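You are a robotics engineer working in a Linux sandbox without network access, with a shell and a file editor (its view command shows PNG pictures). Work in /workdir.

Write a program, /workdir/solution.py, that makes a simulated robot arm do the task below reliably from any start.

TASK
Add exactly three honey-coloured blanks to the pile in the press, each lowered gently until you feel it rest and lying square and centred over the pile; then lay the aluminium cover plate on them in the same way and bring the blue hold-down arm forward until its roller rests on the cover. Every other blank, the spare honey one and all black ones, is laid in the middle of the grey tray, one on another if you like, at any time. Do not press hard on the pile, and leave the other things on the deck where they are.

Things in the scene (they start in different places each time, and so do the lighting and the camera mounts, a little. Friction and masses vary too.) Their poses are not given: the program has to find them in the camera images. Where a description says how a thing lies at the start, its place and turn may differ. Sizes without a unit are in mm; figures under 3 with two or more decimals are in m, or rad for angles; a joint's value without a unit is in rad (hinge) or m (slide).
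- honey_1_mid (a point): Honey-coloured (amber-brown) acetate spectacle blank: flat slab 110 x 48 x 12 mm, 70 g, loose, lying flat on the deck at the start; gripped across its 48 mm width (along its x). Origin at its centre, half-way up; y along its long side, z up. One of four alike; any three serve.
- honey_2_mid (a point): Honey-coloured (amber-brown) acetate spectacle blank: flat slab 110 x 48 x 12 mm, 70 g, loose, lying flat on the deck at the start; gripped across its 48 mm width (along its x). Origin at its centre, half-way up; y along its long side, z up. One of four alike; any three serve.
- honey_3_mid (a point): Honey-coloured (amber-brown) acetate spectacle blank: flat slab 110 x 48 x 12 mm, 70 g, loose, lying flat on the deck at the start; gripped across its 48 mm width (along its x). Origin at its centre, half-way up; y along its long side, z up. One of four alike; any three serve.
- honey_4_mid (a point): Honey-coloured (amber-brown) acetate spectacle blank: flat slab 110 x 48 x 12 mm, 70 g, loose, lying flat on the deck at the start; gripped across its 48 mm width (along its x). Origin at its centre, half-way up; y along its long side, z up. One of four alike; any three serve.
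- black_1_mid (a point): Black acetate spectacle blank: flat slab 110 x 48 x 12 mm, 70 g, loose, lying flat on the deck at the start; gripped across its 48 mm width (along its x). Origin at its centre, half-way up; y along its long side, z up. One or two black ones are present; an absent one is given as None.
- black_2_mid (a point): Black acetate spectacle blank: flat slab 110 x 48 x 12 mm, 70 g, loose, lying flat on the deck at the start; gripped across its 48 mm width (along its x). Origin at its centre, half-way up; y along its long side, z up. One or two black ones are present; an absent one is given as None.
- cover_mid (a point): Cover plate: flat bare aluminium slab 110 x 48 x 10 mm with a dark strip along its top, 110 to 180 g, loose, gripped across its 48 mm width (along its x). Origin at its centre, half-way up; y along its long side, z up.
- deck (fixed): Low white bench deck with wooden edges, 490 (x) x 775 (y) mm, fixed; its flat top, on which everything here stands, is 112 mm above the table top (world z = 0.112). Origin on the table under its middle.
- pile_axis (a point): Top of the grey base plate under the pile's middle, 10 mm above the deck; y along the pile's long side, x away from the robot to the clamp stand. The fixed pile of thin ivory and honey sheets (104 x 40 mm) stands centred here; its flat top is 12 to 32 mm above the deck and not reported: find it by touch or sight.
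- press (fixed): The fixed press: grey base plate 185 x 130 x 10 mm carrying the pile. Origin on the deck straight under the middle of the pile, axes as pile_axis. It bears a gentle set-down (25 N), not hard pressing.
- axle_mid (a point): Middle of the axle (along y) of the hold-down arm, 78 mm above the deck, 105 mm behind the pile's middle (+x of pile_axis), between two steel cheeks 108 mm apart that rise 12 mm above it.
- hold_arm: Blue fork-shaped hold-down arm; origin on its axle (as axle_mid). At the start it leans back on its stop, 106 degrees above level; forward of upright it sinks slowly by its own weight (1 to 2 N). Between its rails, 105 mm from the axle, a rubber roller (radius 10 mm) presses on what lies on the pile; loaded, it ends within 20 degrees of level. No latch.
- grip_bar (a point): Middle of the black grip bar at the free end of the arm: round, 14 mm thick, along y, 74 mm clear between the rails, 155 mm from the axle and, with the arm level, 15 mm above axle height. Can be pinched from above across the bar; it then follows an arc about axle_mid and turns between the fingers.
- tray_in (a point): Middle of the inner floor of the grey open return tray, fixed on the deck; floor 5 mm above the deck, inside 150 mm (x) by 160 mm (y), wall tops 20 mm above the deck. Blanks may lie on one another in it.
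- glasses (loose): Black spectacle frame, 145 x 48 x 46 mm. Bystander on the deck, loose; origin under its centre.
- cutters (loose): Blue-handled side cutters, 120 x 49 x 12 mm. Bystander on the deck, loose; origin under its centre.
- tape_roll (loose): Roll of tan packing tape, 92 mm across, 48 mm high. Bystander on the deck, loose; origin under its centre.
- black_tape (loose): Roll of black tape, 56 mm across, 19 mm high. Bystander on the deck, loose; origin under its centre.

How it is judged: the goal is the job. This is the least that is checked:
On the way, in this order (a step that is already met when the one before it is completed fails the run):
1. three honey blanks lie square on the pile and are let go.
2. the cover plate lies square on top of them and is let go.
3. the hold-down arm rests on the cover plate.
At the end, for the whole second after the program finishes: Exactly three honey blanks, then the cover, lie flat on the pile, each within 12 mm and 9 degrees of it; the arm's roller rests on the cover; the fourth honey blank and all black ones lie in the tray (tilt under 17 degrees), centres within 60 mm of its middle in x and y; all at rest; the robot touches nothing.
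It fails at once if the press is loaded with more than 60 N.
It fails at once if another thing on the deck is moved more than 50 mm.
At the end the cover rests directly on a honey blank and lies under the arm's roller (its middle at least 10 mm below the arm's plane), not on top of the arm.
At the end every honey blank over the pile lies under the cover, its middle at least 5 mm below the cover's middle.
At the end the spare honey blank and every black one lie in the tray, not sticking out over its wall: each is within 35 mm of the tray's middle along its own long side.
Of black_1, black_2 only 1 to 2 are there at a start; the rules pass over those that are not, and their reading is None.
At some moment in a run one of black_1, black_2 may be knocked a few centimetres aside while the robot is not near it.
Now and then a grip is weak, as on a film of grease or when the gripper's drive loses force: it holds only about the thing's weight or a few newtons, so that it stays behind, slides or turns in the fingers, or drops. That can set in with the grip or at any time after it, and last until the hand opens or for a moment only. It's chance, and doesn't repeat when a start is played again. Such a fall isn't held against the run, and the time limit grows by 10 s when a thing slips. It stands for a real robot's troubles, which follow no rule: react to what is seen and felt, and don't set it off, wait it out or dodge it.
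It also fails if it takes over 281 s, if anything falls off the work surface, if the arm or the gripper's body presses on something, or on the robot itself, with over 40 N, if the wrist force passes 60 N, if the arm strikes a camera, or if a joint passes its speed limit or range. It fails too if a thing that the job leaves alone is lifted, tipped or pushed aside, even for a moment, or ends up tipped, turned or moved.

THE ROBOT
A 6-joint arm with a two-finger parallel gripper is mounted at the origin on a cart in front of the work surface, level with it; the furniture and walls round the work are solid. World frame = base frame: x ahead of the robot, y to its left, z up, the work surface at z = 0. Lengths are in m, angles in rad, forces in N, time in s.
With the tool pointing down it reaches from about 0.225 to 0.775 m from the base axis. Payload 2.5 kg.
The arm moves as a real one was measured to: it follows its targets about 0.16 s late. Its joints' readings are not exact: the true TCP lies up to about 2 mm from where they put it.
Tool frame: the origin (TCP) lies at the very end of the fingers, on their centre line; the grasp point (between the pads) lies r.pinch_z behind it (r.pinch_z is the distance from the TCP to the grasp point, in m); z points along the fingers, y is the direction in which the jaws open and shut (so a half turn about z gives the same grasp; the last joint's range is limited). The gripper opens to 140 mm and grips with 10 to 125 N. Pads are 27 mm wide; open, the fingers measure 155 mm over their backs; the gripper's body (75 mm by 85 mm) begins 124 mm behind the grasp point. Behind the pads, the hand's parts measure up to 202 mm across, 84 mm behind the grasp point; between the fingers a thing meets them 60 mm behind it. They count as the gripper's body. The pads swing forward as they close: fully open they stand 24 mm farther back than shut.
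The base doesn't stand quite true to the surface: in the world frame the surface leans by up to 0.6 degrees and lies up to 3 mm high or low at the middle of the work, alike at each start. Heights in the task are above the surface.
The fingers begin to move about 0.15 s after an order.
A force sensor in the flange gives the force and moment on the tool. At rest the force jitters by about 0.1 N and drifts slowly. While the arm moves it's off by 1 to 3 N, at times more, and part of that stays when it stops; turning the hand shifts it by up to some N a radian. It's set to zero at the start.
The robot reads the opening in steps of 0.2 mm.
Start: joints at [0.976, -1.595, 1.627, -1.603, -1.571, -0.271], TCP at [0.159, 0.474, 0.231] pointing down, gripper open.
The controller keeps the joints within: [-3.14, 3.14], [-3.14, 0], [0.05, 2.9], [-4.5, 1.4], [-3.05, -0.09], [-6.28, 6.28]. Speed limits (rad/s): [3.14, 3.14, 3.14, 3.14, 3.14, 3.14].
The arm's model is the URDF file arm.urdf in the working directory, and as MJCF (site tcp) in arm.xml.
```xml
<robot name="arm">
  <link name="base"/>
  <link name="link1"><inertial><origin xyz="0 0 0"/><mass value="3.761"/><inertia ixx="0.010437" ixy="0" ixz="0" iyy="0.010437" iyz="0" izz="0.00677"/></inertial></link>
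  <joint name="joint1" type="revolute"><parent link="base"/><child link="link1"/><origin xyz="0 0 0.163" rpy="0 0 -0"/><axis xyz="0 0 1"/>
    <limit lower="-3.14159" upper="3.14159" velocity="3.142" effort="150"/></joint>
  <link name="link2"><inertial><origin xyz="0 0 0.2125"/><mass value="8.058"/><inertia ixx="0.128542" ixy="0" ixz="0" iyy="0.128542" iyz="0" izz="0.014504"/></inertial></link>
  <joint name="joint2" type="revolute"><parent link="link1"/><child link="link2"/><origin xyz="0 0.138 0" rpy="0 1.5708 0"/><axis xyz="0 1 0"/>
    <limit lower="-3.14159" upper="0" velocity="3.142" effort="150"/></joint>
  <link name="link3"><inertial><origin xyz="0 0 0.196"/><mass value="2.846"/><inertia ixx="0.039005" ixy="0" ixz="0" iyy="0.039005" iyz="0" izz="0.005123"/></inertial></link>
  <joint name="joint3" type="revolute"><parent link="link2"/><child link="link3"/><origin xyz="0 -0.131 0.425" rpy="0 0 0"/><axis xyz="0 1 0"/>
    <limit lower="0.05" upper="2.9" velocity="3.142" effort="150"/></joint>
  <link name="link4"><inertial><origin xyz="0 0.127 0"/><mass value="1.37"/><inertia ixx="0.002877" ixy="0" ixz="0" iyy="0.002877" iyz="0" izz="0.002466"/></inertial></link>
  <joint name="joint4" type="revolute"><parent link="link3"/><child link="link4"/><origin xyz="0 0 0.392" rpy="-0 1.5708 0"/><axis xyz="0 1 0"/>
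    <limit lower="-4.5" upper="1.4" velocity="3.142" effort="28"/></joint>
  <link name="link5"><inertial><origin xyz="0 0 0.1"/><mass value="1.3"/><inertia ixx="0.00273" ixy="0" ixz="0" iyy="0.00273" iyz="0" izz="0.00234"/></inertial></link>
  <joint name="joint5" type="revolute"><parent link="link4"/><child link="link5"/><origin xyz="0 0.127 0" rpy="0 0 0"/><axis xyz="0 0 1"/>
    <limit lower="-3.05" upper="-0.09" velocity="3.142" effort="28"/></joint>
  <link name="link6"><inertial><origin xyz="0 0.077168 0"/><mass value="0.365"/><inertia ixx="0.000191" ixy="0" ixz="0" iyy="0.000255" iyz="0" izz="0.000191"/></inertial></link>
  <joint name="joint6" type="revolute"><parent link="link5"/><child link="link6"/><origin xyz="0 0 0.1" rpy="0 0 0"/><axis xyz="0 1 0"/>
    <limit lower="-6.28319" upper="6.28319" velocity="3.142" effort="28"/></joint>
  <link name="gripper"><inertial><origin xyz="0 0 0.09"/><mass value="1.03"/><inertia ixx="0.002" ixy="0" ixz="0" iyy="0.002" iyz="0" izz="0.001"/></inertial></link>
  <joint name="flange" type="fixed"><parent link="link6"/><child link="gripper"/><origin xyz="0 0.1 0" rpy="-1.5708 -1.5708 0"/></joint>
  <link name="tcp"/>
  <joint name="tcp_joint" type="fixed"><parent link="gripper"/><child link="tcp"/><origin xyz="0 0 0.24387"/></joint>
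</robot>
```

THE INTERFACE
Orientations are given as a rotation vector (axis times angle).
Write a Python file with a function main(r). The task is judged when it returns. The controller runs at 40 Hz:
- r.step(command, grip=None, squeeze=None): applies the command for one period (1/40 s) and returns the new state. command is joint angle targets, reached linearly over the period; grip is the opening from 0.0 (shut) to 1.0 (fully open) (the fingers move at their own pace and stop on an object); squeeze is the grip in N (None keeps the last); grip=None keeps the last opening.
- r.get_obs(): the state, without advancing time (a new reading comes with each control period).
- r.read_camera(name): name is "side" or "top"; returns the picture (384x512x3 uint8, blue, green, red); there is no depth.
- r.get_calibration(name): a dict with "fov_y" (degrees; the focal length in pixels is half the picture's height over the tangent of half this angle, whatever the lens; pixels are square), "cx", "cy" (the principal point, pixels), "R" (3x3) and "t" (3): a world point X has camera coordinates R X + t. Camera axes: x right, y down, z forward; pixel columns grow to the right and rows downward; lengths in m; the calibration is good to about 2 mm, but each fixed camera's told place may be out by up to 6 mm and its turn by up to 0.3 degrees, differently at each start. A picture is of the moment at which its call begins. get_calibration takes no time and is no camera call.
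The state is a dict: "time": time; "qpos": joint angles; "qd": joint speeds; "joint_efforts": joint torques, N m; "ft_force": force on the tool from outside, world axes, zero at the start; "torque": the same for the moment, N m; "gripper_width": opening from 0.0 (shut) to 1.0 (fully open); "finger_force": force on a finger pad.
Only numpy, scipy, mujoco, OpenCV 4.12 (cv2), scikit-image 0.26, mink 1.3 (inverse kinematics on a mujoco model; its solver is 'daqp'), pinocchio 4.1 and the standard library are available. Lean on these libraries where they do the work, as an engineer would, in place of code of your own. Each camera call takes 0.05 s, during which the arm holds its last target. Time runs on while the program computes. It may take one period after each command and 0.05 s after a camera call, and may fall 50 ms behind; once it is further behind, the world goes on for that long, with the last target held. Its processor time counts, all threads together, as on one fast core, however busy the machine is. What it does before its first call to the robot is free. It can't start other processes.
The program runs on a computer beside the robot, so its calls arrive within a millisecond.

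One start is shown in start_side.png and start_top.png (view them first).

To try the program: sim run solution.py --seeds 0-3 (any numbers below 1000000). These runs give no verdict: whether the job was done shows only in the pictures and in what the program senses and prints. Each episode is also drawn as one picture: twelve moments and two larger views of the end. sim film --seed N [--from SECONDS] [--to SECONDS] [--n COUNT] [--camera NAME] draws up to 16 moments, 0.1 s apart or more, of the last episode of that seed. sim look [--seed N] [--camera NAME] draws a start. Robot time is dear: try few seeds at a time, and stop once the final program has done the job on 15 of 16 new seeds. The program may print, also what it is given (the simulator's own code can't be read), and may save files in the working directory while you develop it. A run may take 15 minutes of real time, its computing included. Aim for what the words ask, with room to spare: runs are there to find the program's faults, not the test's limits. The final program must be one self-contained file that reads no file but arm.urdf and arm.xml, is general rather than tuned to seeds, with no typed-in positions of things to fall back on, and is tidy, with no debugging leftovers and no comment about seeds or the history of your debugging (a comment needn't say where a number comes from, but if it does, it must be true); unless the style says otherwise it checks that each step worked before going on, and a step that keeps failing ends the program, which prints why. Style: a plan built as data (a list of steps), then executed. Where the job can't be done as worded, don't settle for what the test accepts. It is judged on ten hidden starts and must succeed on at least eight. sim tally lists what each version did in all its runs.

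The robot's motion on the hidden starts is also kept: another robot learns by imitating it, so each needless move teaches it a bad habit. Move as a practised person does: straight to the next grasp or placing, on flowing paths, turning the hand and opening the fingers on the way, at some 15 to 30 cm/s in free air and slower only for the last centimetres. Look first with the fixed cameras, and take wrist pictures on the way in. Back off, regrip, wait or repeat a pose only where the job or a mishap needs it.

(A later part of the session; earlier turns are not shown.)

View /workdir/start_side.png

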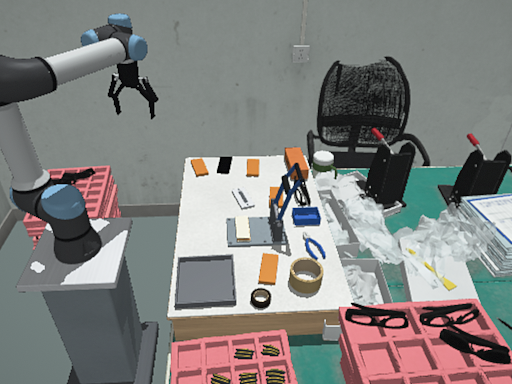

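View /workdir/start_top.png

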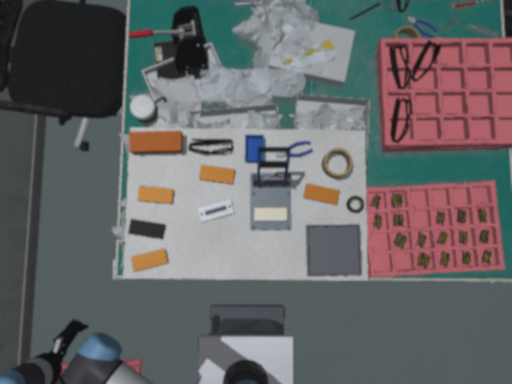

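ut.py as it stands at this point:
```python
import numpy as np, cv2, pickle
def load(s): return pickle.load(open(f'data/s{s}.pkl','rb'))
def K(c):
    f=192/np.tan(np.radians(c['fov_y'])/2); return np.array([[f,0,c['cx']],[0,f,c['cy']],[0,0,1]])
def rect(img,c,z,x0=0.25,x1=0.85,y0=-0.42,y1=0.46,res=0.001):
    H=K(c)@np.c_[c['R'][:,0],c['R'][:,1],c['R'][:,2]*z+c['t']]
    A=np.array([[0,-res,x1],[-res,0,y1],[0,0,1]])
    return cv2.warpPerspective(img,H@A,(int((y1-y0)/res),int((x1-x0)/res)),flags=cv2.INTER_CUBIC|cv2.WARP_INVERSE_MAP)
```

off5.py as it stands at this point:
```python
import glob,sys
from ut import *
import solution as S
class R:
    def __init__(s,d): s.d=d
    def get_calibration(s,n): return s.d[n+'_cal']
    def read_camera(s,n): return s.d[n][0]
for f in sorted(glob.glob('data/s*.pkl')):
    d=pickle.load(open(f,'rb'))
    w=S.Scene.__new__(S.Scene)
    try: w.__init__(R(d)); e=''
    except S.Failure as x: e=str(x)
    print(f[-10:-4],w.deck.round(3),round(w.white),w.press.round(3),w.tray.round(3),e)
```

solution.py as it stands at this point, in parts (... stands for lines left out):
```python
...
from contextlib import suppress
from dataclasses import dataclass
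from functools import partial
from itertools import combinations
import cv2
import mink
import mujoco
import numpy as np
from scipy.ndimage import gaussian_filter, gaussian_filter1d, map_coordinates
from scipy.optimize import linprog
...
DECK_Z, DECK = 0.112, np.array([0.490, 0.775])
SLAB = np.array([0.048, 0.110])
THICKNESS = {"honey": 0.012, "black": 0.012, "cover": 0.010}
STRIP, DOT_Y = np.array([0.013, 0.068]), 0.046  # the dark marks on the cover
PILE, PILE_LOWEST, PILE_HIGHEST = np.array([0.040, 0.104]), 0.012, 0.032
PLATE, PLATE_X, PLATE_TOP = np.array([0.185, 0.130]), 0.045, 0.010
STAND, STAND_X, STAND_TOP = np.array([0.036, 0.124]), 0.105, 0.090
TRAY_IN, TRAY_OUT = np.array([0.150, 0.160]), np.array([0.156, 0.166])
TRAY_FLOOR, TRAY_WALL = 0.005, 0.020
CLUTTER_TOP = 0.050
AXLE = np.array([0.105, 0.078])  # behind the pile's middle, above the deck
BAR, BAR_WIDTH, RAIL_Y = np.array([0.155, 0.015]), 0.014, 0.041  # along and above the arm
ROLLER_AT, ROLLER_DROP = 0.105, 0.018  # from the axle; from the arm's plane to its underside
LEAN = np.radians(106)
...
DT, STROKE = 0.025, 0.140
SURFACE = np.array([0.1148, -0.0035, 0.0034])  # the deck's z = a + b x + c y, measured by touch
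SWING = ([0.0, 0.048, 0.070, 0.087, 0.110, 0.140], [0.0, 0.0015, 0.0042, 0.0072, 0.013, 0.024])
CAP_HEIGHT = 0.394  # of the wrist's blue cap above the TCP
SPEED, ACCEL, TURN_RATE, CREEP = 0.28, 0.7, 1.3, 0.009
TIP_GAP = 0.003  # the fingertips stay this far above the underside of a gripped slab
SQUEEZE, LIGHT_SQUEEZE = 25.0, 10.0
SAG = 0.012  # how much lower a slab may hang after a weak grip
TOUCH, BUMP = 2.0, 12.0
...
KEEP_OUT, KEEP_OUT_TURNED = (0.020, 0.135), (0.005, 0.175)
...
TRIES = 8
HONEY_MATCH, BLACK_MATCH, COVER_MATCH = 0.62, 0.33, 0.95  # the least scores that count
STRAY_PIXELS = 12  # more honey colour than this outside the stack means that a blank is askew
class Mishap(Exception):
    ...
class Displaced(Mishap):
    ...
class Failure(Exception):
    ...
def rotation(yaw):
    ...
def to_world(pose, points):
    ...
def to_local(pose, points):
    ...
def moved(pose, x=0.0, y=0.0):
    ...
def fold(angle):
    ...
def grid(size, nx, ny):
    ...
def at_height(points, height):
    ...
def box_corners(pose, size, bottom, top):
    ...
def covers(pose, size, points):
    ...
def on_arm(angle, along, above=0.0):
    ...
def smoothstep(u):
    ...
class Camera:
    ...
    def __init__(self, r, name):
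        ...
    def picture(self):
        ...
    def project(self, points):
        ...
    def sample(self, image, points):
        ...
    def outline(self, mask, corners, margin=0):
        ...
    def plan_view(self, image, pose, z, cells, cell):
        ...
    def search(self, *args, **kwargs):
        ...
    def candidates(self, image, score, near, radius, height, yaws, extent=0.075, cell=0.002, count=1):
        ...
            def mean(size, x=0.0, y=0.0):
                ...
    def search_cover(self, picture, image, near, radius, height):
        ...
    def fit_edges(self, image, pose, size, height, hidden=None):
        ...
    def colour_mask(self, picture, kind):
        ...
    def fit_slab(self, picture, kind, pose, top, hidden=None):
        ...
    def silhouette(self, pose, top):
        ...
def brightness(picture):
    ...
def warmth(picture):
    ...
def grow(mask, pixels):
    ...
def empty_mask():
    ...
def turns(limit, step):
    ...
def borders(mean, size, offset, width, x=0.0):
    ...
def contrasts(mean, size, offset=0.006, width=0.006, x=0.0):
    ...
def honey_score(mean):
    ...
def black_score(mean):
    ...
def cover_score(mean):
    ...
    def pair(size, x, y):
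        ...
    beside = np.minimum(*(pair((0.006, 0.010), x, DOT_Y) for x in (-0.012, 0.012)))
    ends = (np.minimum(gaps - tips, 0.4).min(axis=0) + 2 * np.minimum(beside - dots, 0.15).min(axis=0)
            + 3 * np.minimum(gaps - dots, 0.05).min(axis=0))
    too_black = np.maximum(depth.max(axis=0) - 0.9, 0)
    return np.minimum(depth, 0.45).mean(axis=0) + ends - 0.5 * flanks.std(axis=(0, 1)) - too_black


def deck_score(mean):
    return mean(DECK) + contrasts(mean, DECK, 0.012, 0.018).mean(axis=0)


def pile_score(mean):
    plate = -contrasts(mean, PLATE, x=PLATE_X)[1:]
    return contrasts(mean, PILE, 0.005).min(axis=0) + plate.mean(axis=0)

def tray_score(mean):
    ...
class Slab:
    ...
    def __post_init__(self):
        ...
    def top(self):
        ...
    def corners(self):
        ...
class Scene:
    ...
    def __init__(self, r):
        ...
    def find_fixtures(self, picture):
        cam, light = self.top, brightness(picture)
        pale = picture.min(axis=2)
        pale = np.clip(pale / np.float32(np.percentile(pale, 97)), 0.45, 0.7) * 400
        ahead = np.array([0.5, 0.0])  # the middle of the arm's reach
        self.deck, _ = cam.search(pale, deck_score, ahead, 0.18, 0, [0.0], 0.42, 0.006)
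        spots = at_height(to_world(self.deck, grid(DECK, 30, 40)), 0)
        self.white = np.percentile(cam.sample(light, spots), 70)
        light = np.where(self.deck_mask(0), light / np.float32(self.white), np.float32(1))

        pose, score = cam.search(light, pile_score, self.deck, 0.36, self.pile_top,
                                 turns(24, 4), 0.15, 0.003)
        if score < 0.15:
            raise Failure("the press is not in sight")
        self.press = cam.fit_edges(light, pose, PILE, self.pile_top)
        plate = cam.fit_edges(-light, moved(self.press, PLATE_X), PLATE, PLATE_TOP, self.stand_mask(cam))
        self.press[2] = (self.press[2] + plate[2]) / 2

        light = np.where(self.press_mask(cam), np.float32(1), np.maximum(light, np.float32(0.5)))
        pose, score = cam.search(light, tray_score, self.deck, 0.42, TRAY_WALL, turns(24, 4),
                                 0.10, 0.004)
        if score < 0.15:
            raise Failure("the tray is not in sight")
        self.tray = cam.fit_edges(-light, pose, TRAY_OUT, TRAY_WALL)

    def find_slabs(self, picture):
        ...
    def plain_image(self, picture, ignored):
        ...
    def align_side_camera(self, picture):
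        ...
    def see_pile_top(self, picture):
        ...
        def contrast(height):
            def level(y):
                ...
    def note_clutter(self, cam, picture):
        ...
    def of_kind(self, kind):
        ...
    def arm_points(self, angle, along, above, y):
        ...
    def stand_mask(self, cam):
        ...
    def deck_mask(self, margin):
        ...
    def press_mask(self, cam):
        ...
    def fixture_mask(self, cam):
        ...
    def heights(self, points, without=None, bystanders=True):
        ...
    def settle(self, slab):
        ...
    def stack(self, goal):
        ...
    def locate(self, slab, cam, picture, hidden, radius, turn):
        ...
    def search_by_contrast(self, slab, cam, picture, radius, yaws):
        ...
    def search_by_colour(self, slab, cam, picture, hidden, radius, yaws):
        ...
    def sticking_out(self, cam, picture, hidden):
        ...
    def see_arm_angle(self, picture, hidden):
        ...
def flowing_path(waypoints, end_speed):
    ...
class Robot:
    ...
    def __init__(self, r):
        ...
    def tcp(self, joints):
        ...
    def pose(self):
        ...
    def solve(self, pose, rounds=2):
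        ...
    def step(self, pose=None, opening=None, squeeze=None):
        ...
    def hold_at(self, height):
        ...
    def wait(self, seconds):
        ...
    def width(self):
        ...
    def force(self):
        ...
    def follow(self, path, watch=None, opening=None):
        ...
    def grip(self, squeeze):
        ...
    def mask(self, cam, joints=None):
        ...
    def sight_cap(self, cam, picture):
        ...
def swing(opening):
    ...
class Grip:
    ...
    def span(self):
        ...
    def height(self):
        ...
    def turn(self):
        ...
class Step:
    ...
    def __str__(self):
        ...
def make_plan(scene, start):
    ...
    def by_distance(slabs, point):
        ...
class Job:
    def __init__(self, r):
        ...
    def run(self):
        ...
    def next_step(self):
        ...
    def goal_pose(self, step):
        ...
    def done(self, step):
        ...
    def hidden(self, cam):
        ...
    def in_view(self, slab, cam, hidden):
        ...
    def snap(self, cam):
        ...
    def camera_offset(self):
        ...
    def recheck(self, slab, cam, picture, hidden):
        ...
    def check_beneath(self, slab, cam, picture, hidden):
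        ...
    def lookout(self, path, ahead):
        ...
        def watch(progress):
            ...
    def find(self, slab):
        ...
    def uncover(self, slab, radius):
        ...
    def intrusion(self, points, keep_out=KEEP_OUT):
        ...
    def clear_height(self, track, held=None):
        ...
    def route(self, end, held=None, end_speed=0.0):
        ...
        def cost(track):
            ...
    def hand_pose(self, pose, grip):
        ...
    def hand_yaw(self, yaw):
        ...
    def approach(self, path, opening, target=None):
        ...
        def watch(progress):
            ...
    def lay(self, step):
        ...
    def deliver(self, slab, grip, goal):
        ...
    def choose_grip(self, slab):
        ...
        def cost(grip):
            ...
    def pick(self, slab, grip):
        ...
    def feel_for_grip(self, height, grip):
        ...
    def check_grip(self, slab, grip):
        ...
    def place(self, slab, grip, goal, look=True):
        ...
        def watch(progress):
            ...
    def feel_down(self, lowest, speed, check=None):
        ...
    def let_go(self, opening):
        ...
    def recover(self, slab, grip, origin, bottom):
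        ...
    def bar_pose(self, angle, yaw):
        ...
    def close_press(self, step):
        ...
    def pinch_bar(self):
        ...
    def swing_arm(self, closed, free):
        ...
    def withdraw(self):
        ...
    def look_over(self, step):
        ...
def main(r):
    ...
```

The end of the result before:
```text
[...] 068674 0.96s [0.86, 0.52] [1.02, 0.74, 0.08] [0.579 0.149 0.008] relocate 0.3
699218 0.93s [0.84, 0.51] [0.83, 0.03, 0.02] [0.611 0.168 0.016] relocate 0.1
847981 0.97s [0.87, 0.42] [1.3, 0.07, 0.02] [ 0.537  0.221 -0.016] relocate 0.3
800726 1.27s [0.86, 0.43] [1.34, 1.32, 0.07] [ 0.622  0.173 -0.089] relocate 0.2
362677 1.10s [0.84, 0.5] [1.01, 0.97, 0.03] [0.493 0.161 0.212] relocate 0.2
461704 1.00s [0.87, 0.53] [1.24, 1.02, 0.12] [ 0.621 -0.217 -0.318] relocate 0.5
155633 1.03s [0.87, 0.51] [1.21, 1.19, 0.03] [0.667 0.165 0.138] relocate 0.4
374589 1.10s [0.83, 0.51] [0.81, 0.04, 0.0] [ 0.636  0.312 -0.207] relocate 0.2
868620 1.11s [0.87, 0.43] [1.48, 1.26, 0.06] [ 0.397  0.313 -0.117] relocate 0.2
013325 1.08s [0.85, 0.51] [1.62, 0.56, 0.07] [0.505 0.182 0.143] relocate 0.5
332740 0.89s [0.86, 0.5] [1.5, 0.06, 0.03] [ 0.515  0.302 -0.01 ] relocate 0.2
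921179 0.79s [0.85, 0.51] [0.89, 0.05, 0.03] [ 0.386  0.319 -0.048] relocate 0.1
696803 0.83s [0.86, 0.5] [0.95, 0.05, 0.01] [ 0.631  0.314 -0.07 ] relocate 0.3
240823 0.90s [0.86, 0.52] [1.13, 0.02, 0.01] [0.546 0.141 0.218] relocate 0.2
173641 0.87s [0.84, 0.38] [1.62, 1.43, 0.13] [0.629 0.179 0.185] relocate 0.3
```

```bash
cd /workdir && cat > off7.py <<'E'
import glob
from ut import *
import solution as S
class R:
    def __init__(s,d): s.d=d
    def get_calibration(s,n): return s.d[n+'_cal']
    def read_camera(s,n): return s.d[n][0]
T=[]
for f in sorted(glob.glob('data/sn*.pkl'))[-42:]:
    d=pickle.load(open(f,'rb')); w=S.Scene(R(d)); im=cv2.resize(d['top'][0],None,fx=1.4,fy=1.4,interpolation=cv2.INTER_CUBIC)
    def box(p,sz,h,c):
        q=w.top.project(S.at_height(S.to_world(p,S.grid(sz,2,2)),h))[[0,1,3,2]]
        cv2.polylines(im,[np.round(((q+.5)*1.4-.5)*8).astype(np.int32)],True,c,1,cv2.LINE_AA,3)
    for s in w.slabs: box(s.pose,S.SLAB,s.top,{'honey':(255,0,0),'black':(0,255,0),'cover':(0,0,255)}[s.kind])
    box(w.press,S.PILE,w.pile_top,(255,0,255)); box(w.tray,S.TRAY_OUT,.02,(0,255,255))
    T.append(im[165:395,165:545])
for k in range(2):
    t=T[21*k:21*k+21]+[T[0]*0]*3
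    cv2.imwrite(f'pics/m{k}.png',np.vstack([np.hstack(t[i*4:i*4+4]) for i in range(6)]))
E
python3 off7.py
```

View /workdir/pics/m0.png

View /workdir/pics/m1.png

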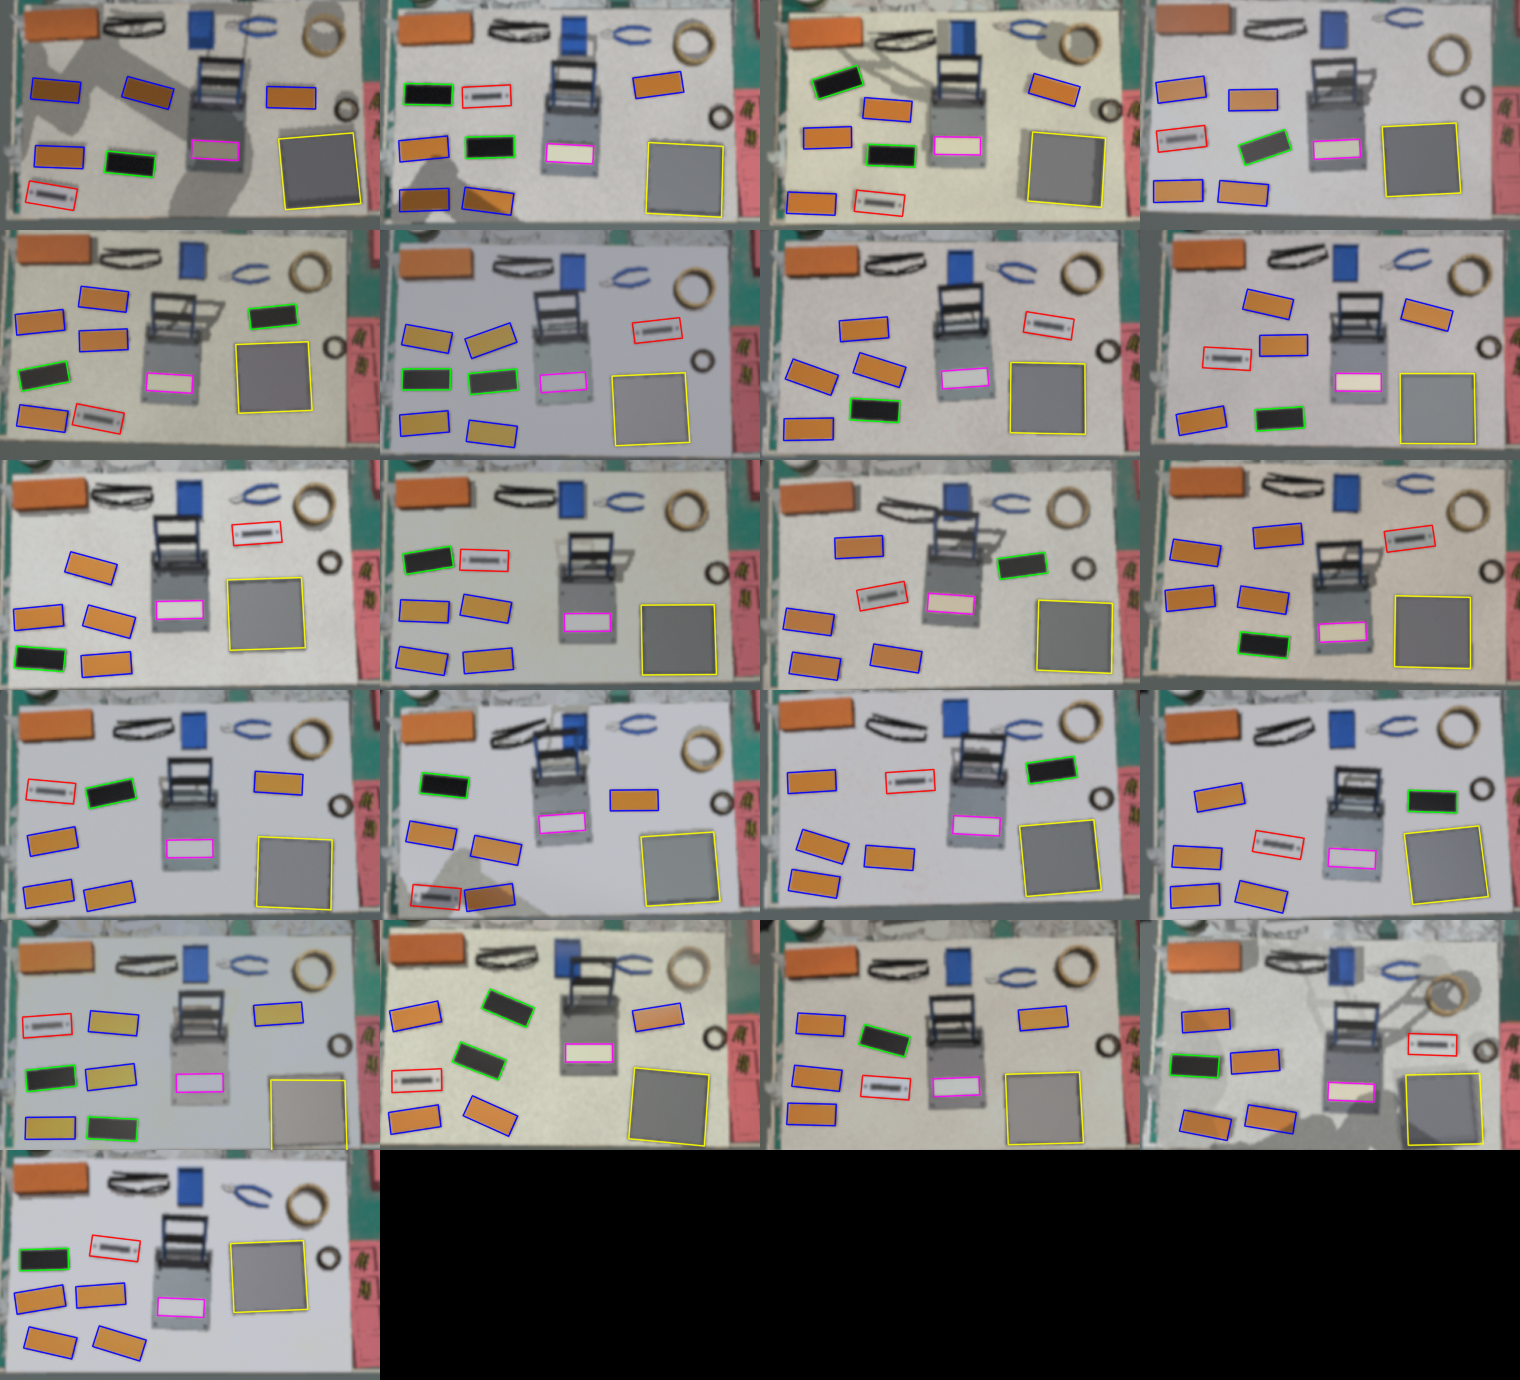

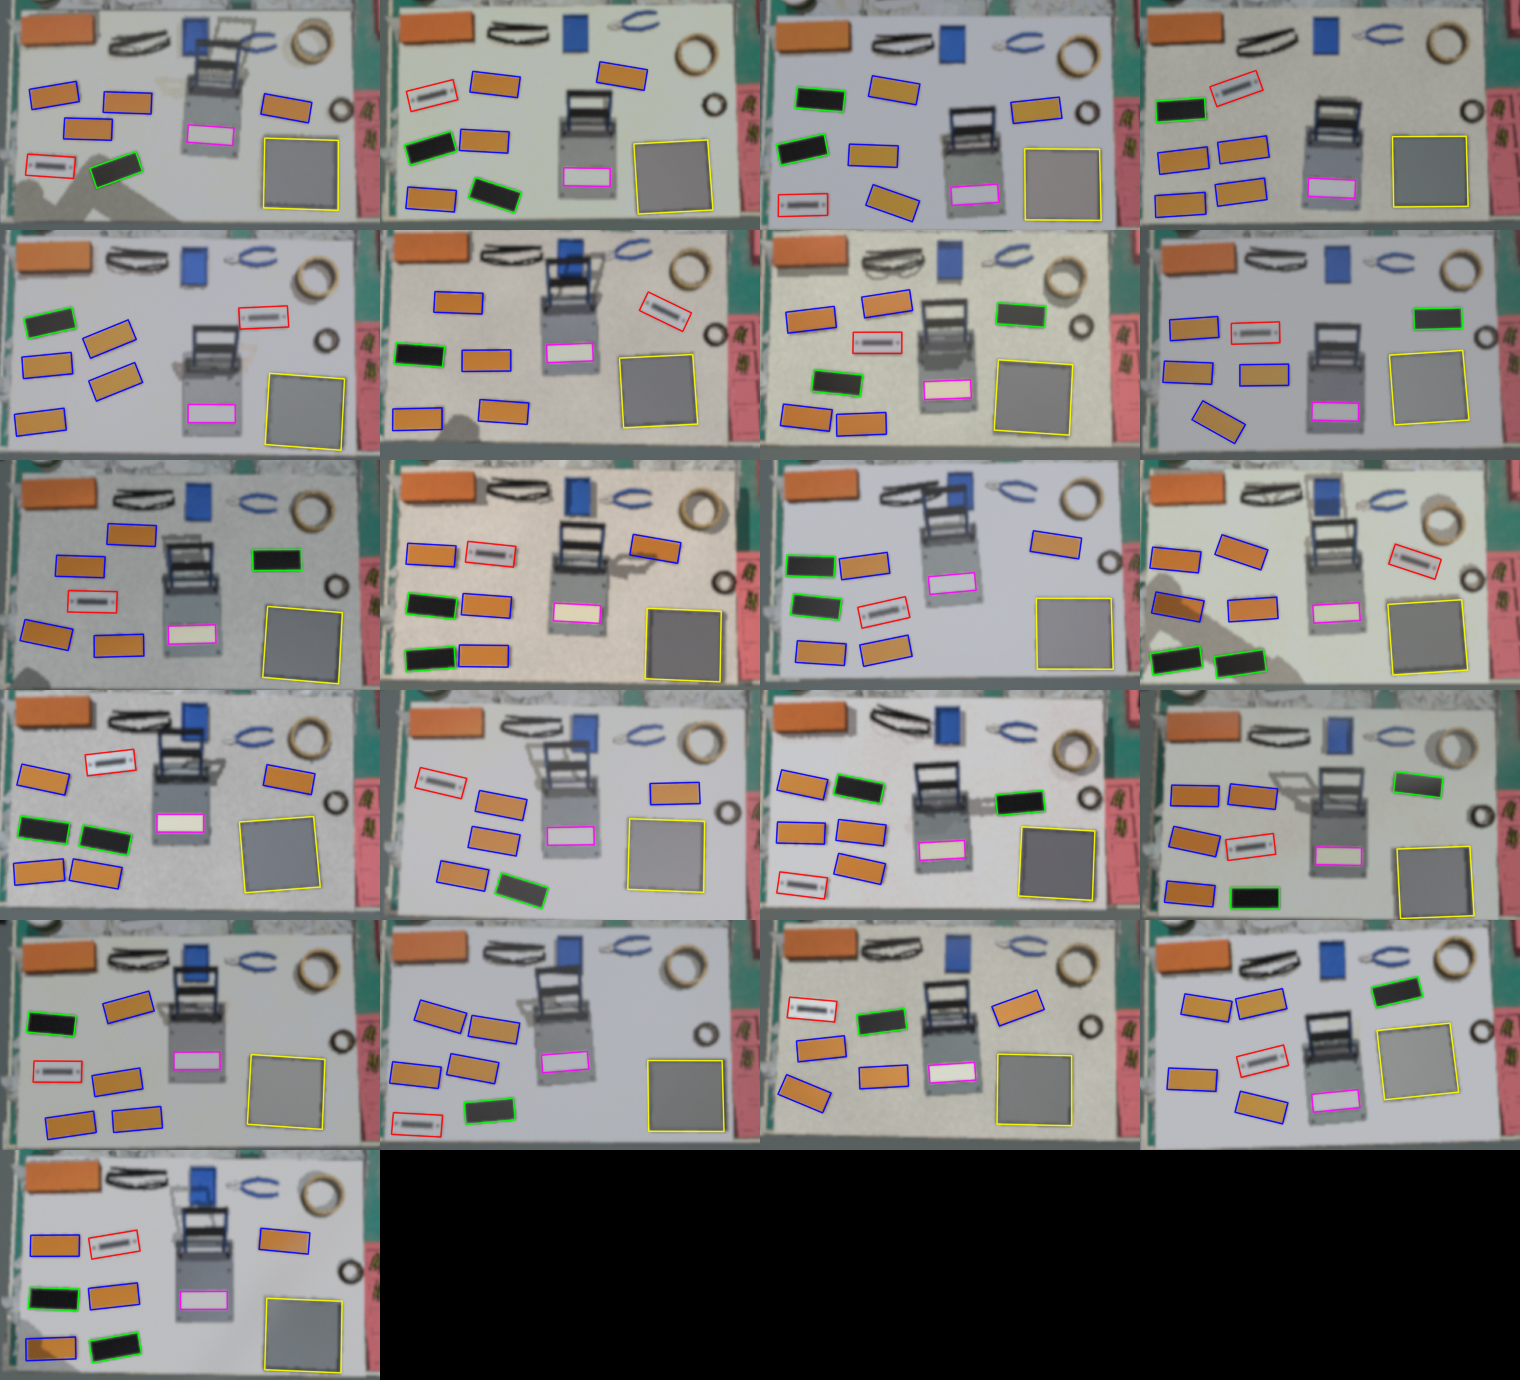

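```bash
cd /workdir && cat > off8.py <<'E'
import glob
from ut import *
import solution as S
class R:
    def __init__(s,d): s.d=d
    def get_calibration(s,n): return s.d[n+'_cal']
    def read_camera(s,n): return s.d[n][0]
orig=S.Camera.candidates; out={'pile_score':[],'tray_score':[]}
def srch(self,im,f,*a,**k):
    if f.__name__ in out:
        c=orig(self,im,f,*a,count=2); out[f.__name__].append([c[0][1],c[1][1]])
    return orig(self,im,f,*a,**k)
S.Camera.candidates=srch
for f in sorted(glob.glob('data/s*.pkl')):
    w=S.Scene(R(pickle.load(open(f,'rb'))))
for k,v in out.items():
    v=np.array(v); print(k,v[np.argsort(v[:,0])[:6]].round(2).tolist(), np.sort(v[:,0]-v[:,1])[:5].round(2))
E
python3 off8.py; python3 -c "
import cv2;print(cv2.imread('/workdir/pics/film_68_200.png').shape)"
```

View /workdir/pics/film_68_206.png

```text
pile_score [[0.32, 0.25], [0.32, 0.2], [0.35, 0.23], [0.37, 0.26], [0.37, 0.22], [0.38, 0.25]] [0.07 0.11 0.12 0.12 0.13]
tray_score [[0.32, 0.17], [0.4, 0.16], [0.4, 0.15], [0.42, 0.16], [0.42, 0.16], [0.44, 0.09]] [0.08 0.15 0.2  0.24 0.24]
(1125, 1200, 3)
```

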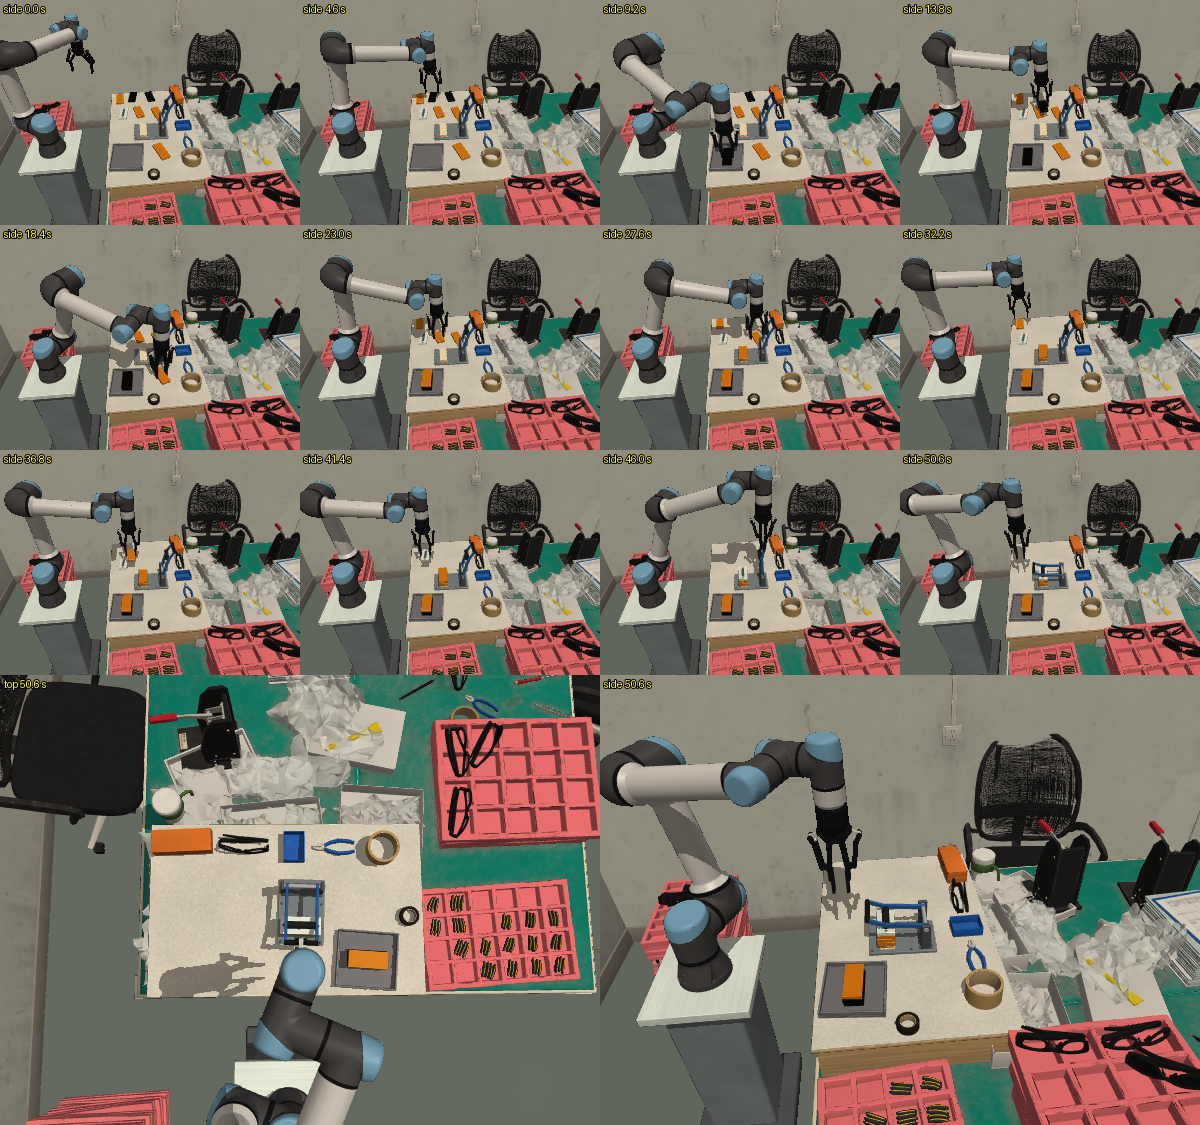

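```bash
cd /workdir && python3 - <<'E'
s=open('solution.py').read()
s=s.replace('''        pale = np.clip(pale / np.float32(np.percentile(pale, 97)), 0.45, 0.7) * 400
''','''        pale = np.clip((pale / np.float32(np.percentile(pale, 97)) - 0.45) / 0.25, 0, 1)
''')
s=s.replace('''def deck_score(mean):
''','''def deck_score(mean):
    """On a mask of what is pale: filled, and ending at its edges."""
''')
open('solution.py','w').write(s)
E
python3 off5.py | awk '{print $2,$3,$4}' | tr -d '[' | awk '{print $1}' | sort | uniq -c; python3 off5.py | grep -c sight; sim run solution.py --seeds 300-307
```

```text
      4 0.578
     17 0.584
     41 0.59
     16 0.596
0
seed 300: ran (47.94 s, 0.92 s of it while the program computed)
  peaks (forces smoothed over 0.04 s; joint_speed as a share of its limit): {'wrist_N': 9.03, 'joint_speed': 0.39}
  printed:
    done
seed 301: ran (46.45 s, 0.95 s of it while the program computed)
  peaks (forces smoothed over 0.04 s; joint_speed as a share of its limit): {'wrist_N': 11.11, 'joint_speed': 0.44}
  printed:
    done
seed 302: ran (40.83 s, 0.93 s of it while the program computed)
  peaks (forces smoothed over 0.04 s; joint_speed as a share of its limit): {'wrist_N': 10.67, 'joint_speed': 0.34}
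  printed:
    done
seed 303: ran (46.52 s, 0.99 s of it while the program computed)
  peaks (forces smoothed over 0.04 s; joint_speed as a share of its limit): {'wrist_N': 8.9, 'joint_speed': 0.42}
  printed:
    done
seed 304: ran (47.24 s, 0.92 s of it while the program computed)
  peaks (forces smoothed over 0.04 s; joint_speed as a share of its limit): {'wrist_N': 9.71, 'joint_speed': 0.35}
  printed:
    done
seed 305: ran (45.54 s, 0.94 s of it while the program computed)
  peaks (forces smoothed over 0.04 s; joint_speed as a share of its limit): {'wrist_N': 9.19, 'joint_speed': 0.44}
  printed:
    15.2 s, lay honey in the press: it slipped from the fingers
    34.2 s, lay cover in the press: it slipped from the fingers
    done
seed 306: ran (47.81 s, 1.01 s of it while the program computed)
  peaks (forces smoothed over 0.04 s; joint_speed as a share of its limit): {'wrist_N': 10.24, 'joint_speed': 0.36}
  printed:
    done
seed 307: ran (46.85 s, 0.9 s of it while the program computed)
  peaks (forces smoothed over 0.04 s; joint_speed as a share of its limit): {'wrist_N': 10.57, 'joint_speed': 0.35}
  printed:
    done
seed 300 drawn, picture: /workdir/pics/film_118_300.png
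seed 301 drawn, picture: /workdir/pics/film_118_301.png
seed 302 drawn, picture: /workdir/pics/film_118_302.png
seed 303 drawn, picture: /workdir/pics/film_118_303.png
seed 304 drawn, picture: /workdir/pics/film_118_304.png
seed 305 drawn, picture: /workdir/pics/film_118_305.png
seed 306 drawn, picture: /workdir/pics/film_118_306.png
seed 307 drawn, picture: /workdir/pics/film_118_307.png
8 run
```

```bash
cd /workdir && cat > ends.py <<'E'
import sys,glob,cv2,numpy as np
T=[]
for f in sys.argv[1:]:
    im=cv2.imread(f); a=im[800:1020,130:450]; b=im[830:1050,790:1030]
    t=cv2.resize(np.hstack([a,b]),None,fx=1.6,fy=1.6,interpolation=cv2.INTER_CUBIC)
    cv2.putText(t,f[-7:-4],(5,25),0,.8,(0,0,255),2); T.append(t)
if len(T)%2: T.append(T[0]*0)
cv2.imwrite('pics/ends.png',np.vstack([np.hstack(T[i:i+2]) for i in range(0,len(T),2)]))
E
python3 ends.py pics/film_118_30*.png
```

View /workdir/pics/ends.png

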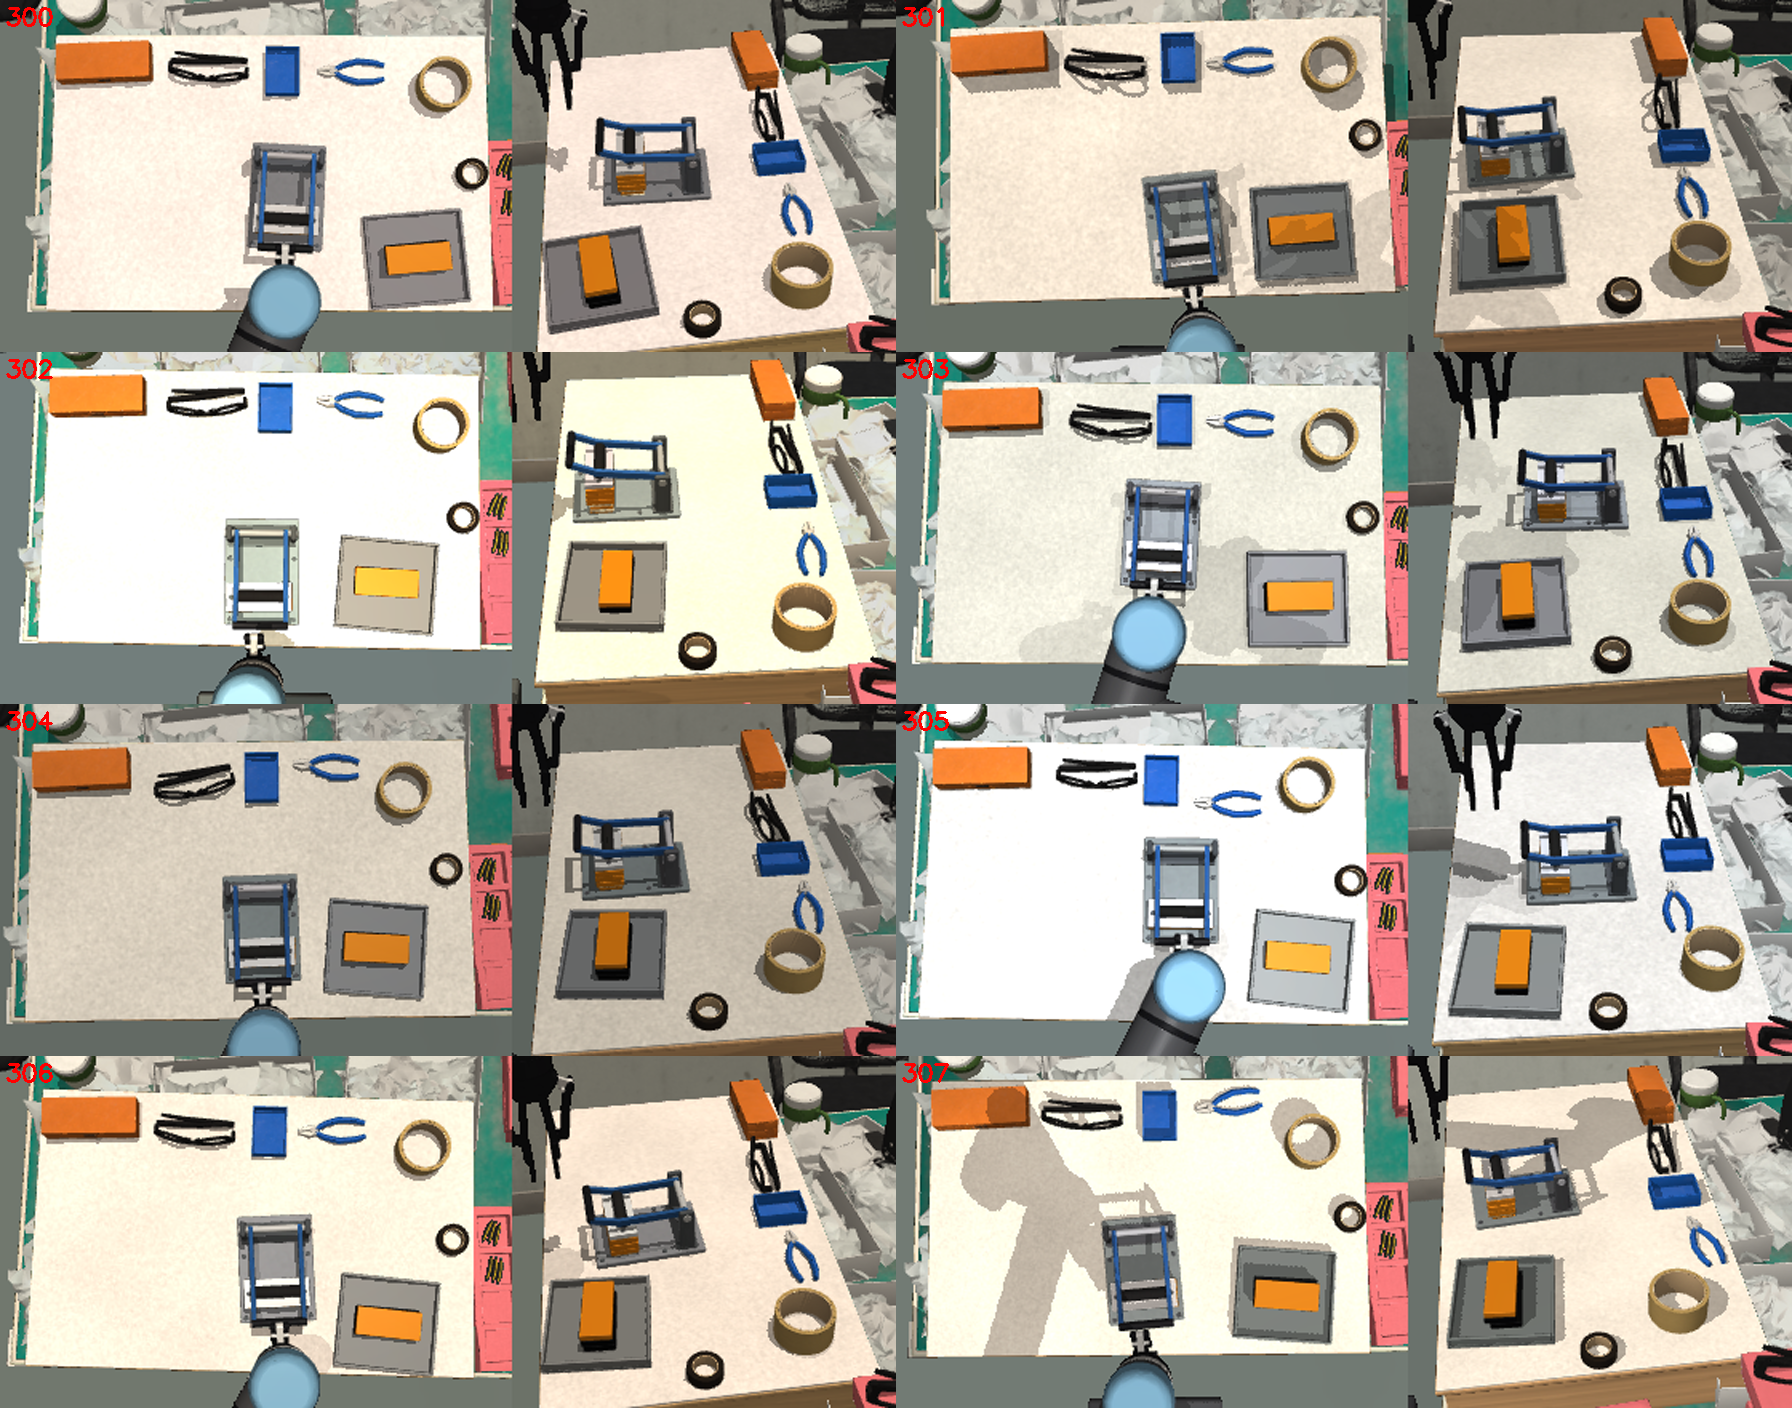

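```bash
cd /workdir && sim run solution.py --seeds 308-315 | tee /tmp/o.txt; python3 ends.py $(grep -o '/workdir/pics/film[^ ]*png' /tmp/o.txt)
```

View /workdir/pics/ends.png

```text
seed 308: ran (45.98 s, 0.97 s of it while the program computed)
  peaks (forces smoothed over 0.04 s; joint_speed as a share of its limit): {'wrist_N': 8.99, 'joint_speed': 0.45}
  printed:
    done
seed 309: ran (40.7 s, 0.92 s of it while the program computed)
  peaks (forces smoothed over 0.04 s; joint_speed as a share of its limit): {'wrist_N': 9.21, 'joint_speed': 0.52}
  printed:
    done
seed 310: ran (41.63 s, 0.91 s of it while the program computed)
  peaks (forces smoothed over 0.04 s; joint_speed as a share of its limit): {'wrist_N': 8.59, 'joint_speed': 0.44}
  printed:
    4.4 s, lay black in the tray: it slipped from the fingers
    done
seed 311: ran (45.15 s, 0.97 s of it while the program computed)
  peaks (forces smoothed over 0.04 s; joint_speed as a share of its limit): {'wrist_N': 9.02, 'joint_speed': 0.42}
  printed:
    done
seed 312: ran (43.95 s, 0.85 s of it while the program computed)
  peaks (forces smoothed over 0.04 s; joint_speed as a share of its limit): {'wrist_N': 8.93, 'joint_speed': 0.39}
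  printed:
    26.8 s, lay honey in the press: it slipped from the fingers
    done
seed 313: ran (45.08 s, 0.88 s of it while the program computed)
  peaks (forces smoothed over 0.04 s; joint_speed as a share of its limit): {'wrist_N': 10.62, 'joint_speed': 0.47}
  printed:
    done
seed 314: ran (42.48 s, 0.92 s of it while the program computed)
  peaks (forces smoothed over 0.04 s; joint_speed as a share of its limit): {'wrist_N': 8.48, 'joint_speed': 0.44}
  printed:
    done
seed 315: ran (46.17 s, 0.94 s of it while the program computed)
  peaks (forces smoothed over 0.04 s; joint_speed as a share of its limit): {'wrist_N': 8.69, 'joint_speed': 0.44}
  printed:
    done
seed 308 drawn, picture: /workdir/pics/film_126_308.png
seed 309 drawn, picture: /workdir/pics/film_126_309.png
seed 310 drawn, picture: /workdir/pics/film_126_310.png
seed 311 drawn, picture: /workdir/pics/film_126_311.png
seed 312 drawn, picture: /workdir/pics/film_126_312.png
seed 313 drawn, picture: /workdir/pics/film_126_313.png
seed 314 drawn, picture: /workdir/pics/film_126_314.png
seed 315 drawn, picture: /workdir/pics/film_126_315.png
8 run
```

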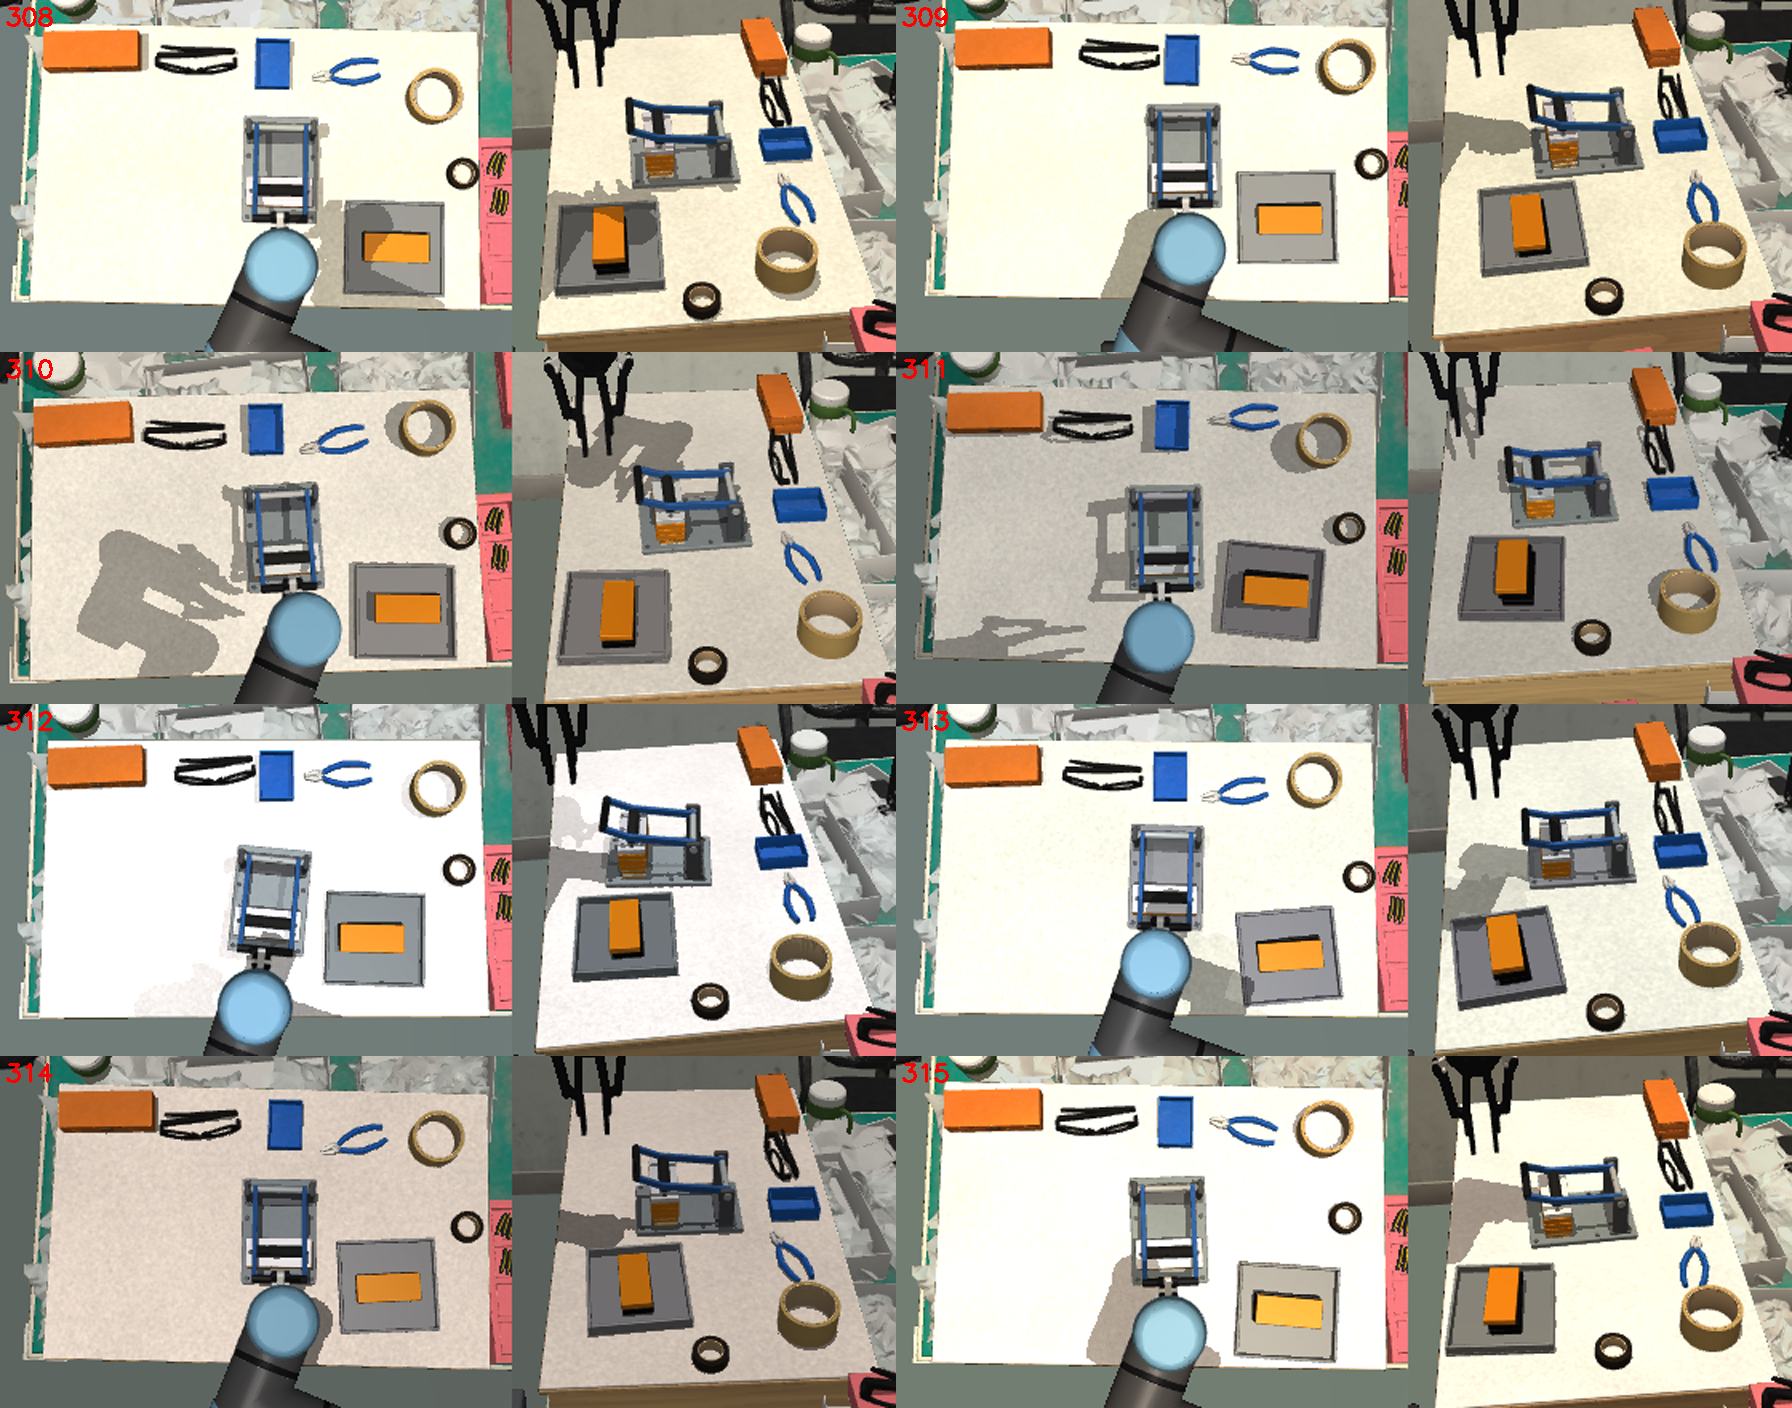

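```bash
cd /workdir && sim tally | tail -8; grep -n -i -E "seed|debug|pickle|open\(|imwrite|TODO" solution.py; awk 'length>110' solution.py | wc -l; python3 -m pyflakes solution.py 2>&1 | head -3; wc -l solution.py
```

```text
version 10, i1.py: 1 runs, on seeds 11; peak wrist force 9 N, highest fall 20 mm, largest shift of a thing to be left alone 0 mm
version 11, i2.py: 1 runs, on seeds 10; peak wrist force 62 N, highest fall 21 mm, largest shift of a thing to be left alone 0 mm
version 12, i2.py: 1 runs, on seeds 10; peak wrist force 10 N, highest fall 17 mm, largest shift of a thing to be left alone 0 mm
version 13, i2.py: 2 runs, on seeds 8,10; peak wrist force 11 N, highest fall 17 mm, largest shift of a thing to be left alone 0 mm
version 14, cap.py: 66 runs, on seeds 100-123,204-205,400-439; peak wrist force 0 N, highest fall 0 mm, largest shift of a thing to be left alone 0 mm
version 15, dev.py: 6 runs, on seeds 20-25; peak wrist force 11 N, highest fall 0 mm, largest shift of a thing to be left alone 0 mm
version 16, solution.py: 8 runs, on seeds 200-207; peak wrist force 11 N, highest fall 0 mm, largest shift of a thing to be left alone 0 mm
version 17, solution.py as it stands: 16 runs, on seeds 300-315; peak wrist force 11 N, highest fall 2 mm, largest shift of a thing to be left alone 0 mm
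0
1335 solution.py
```

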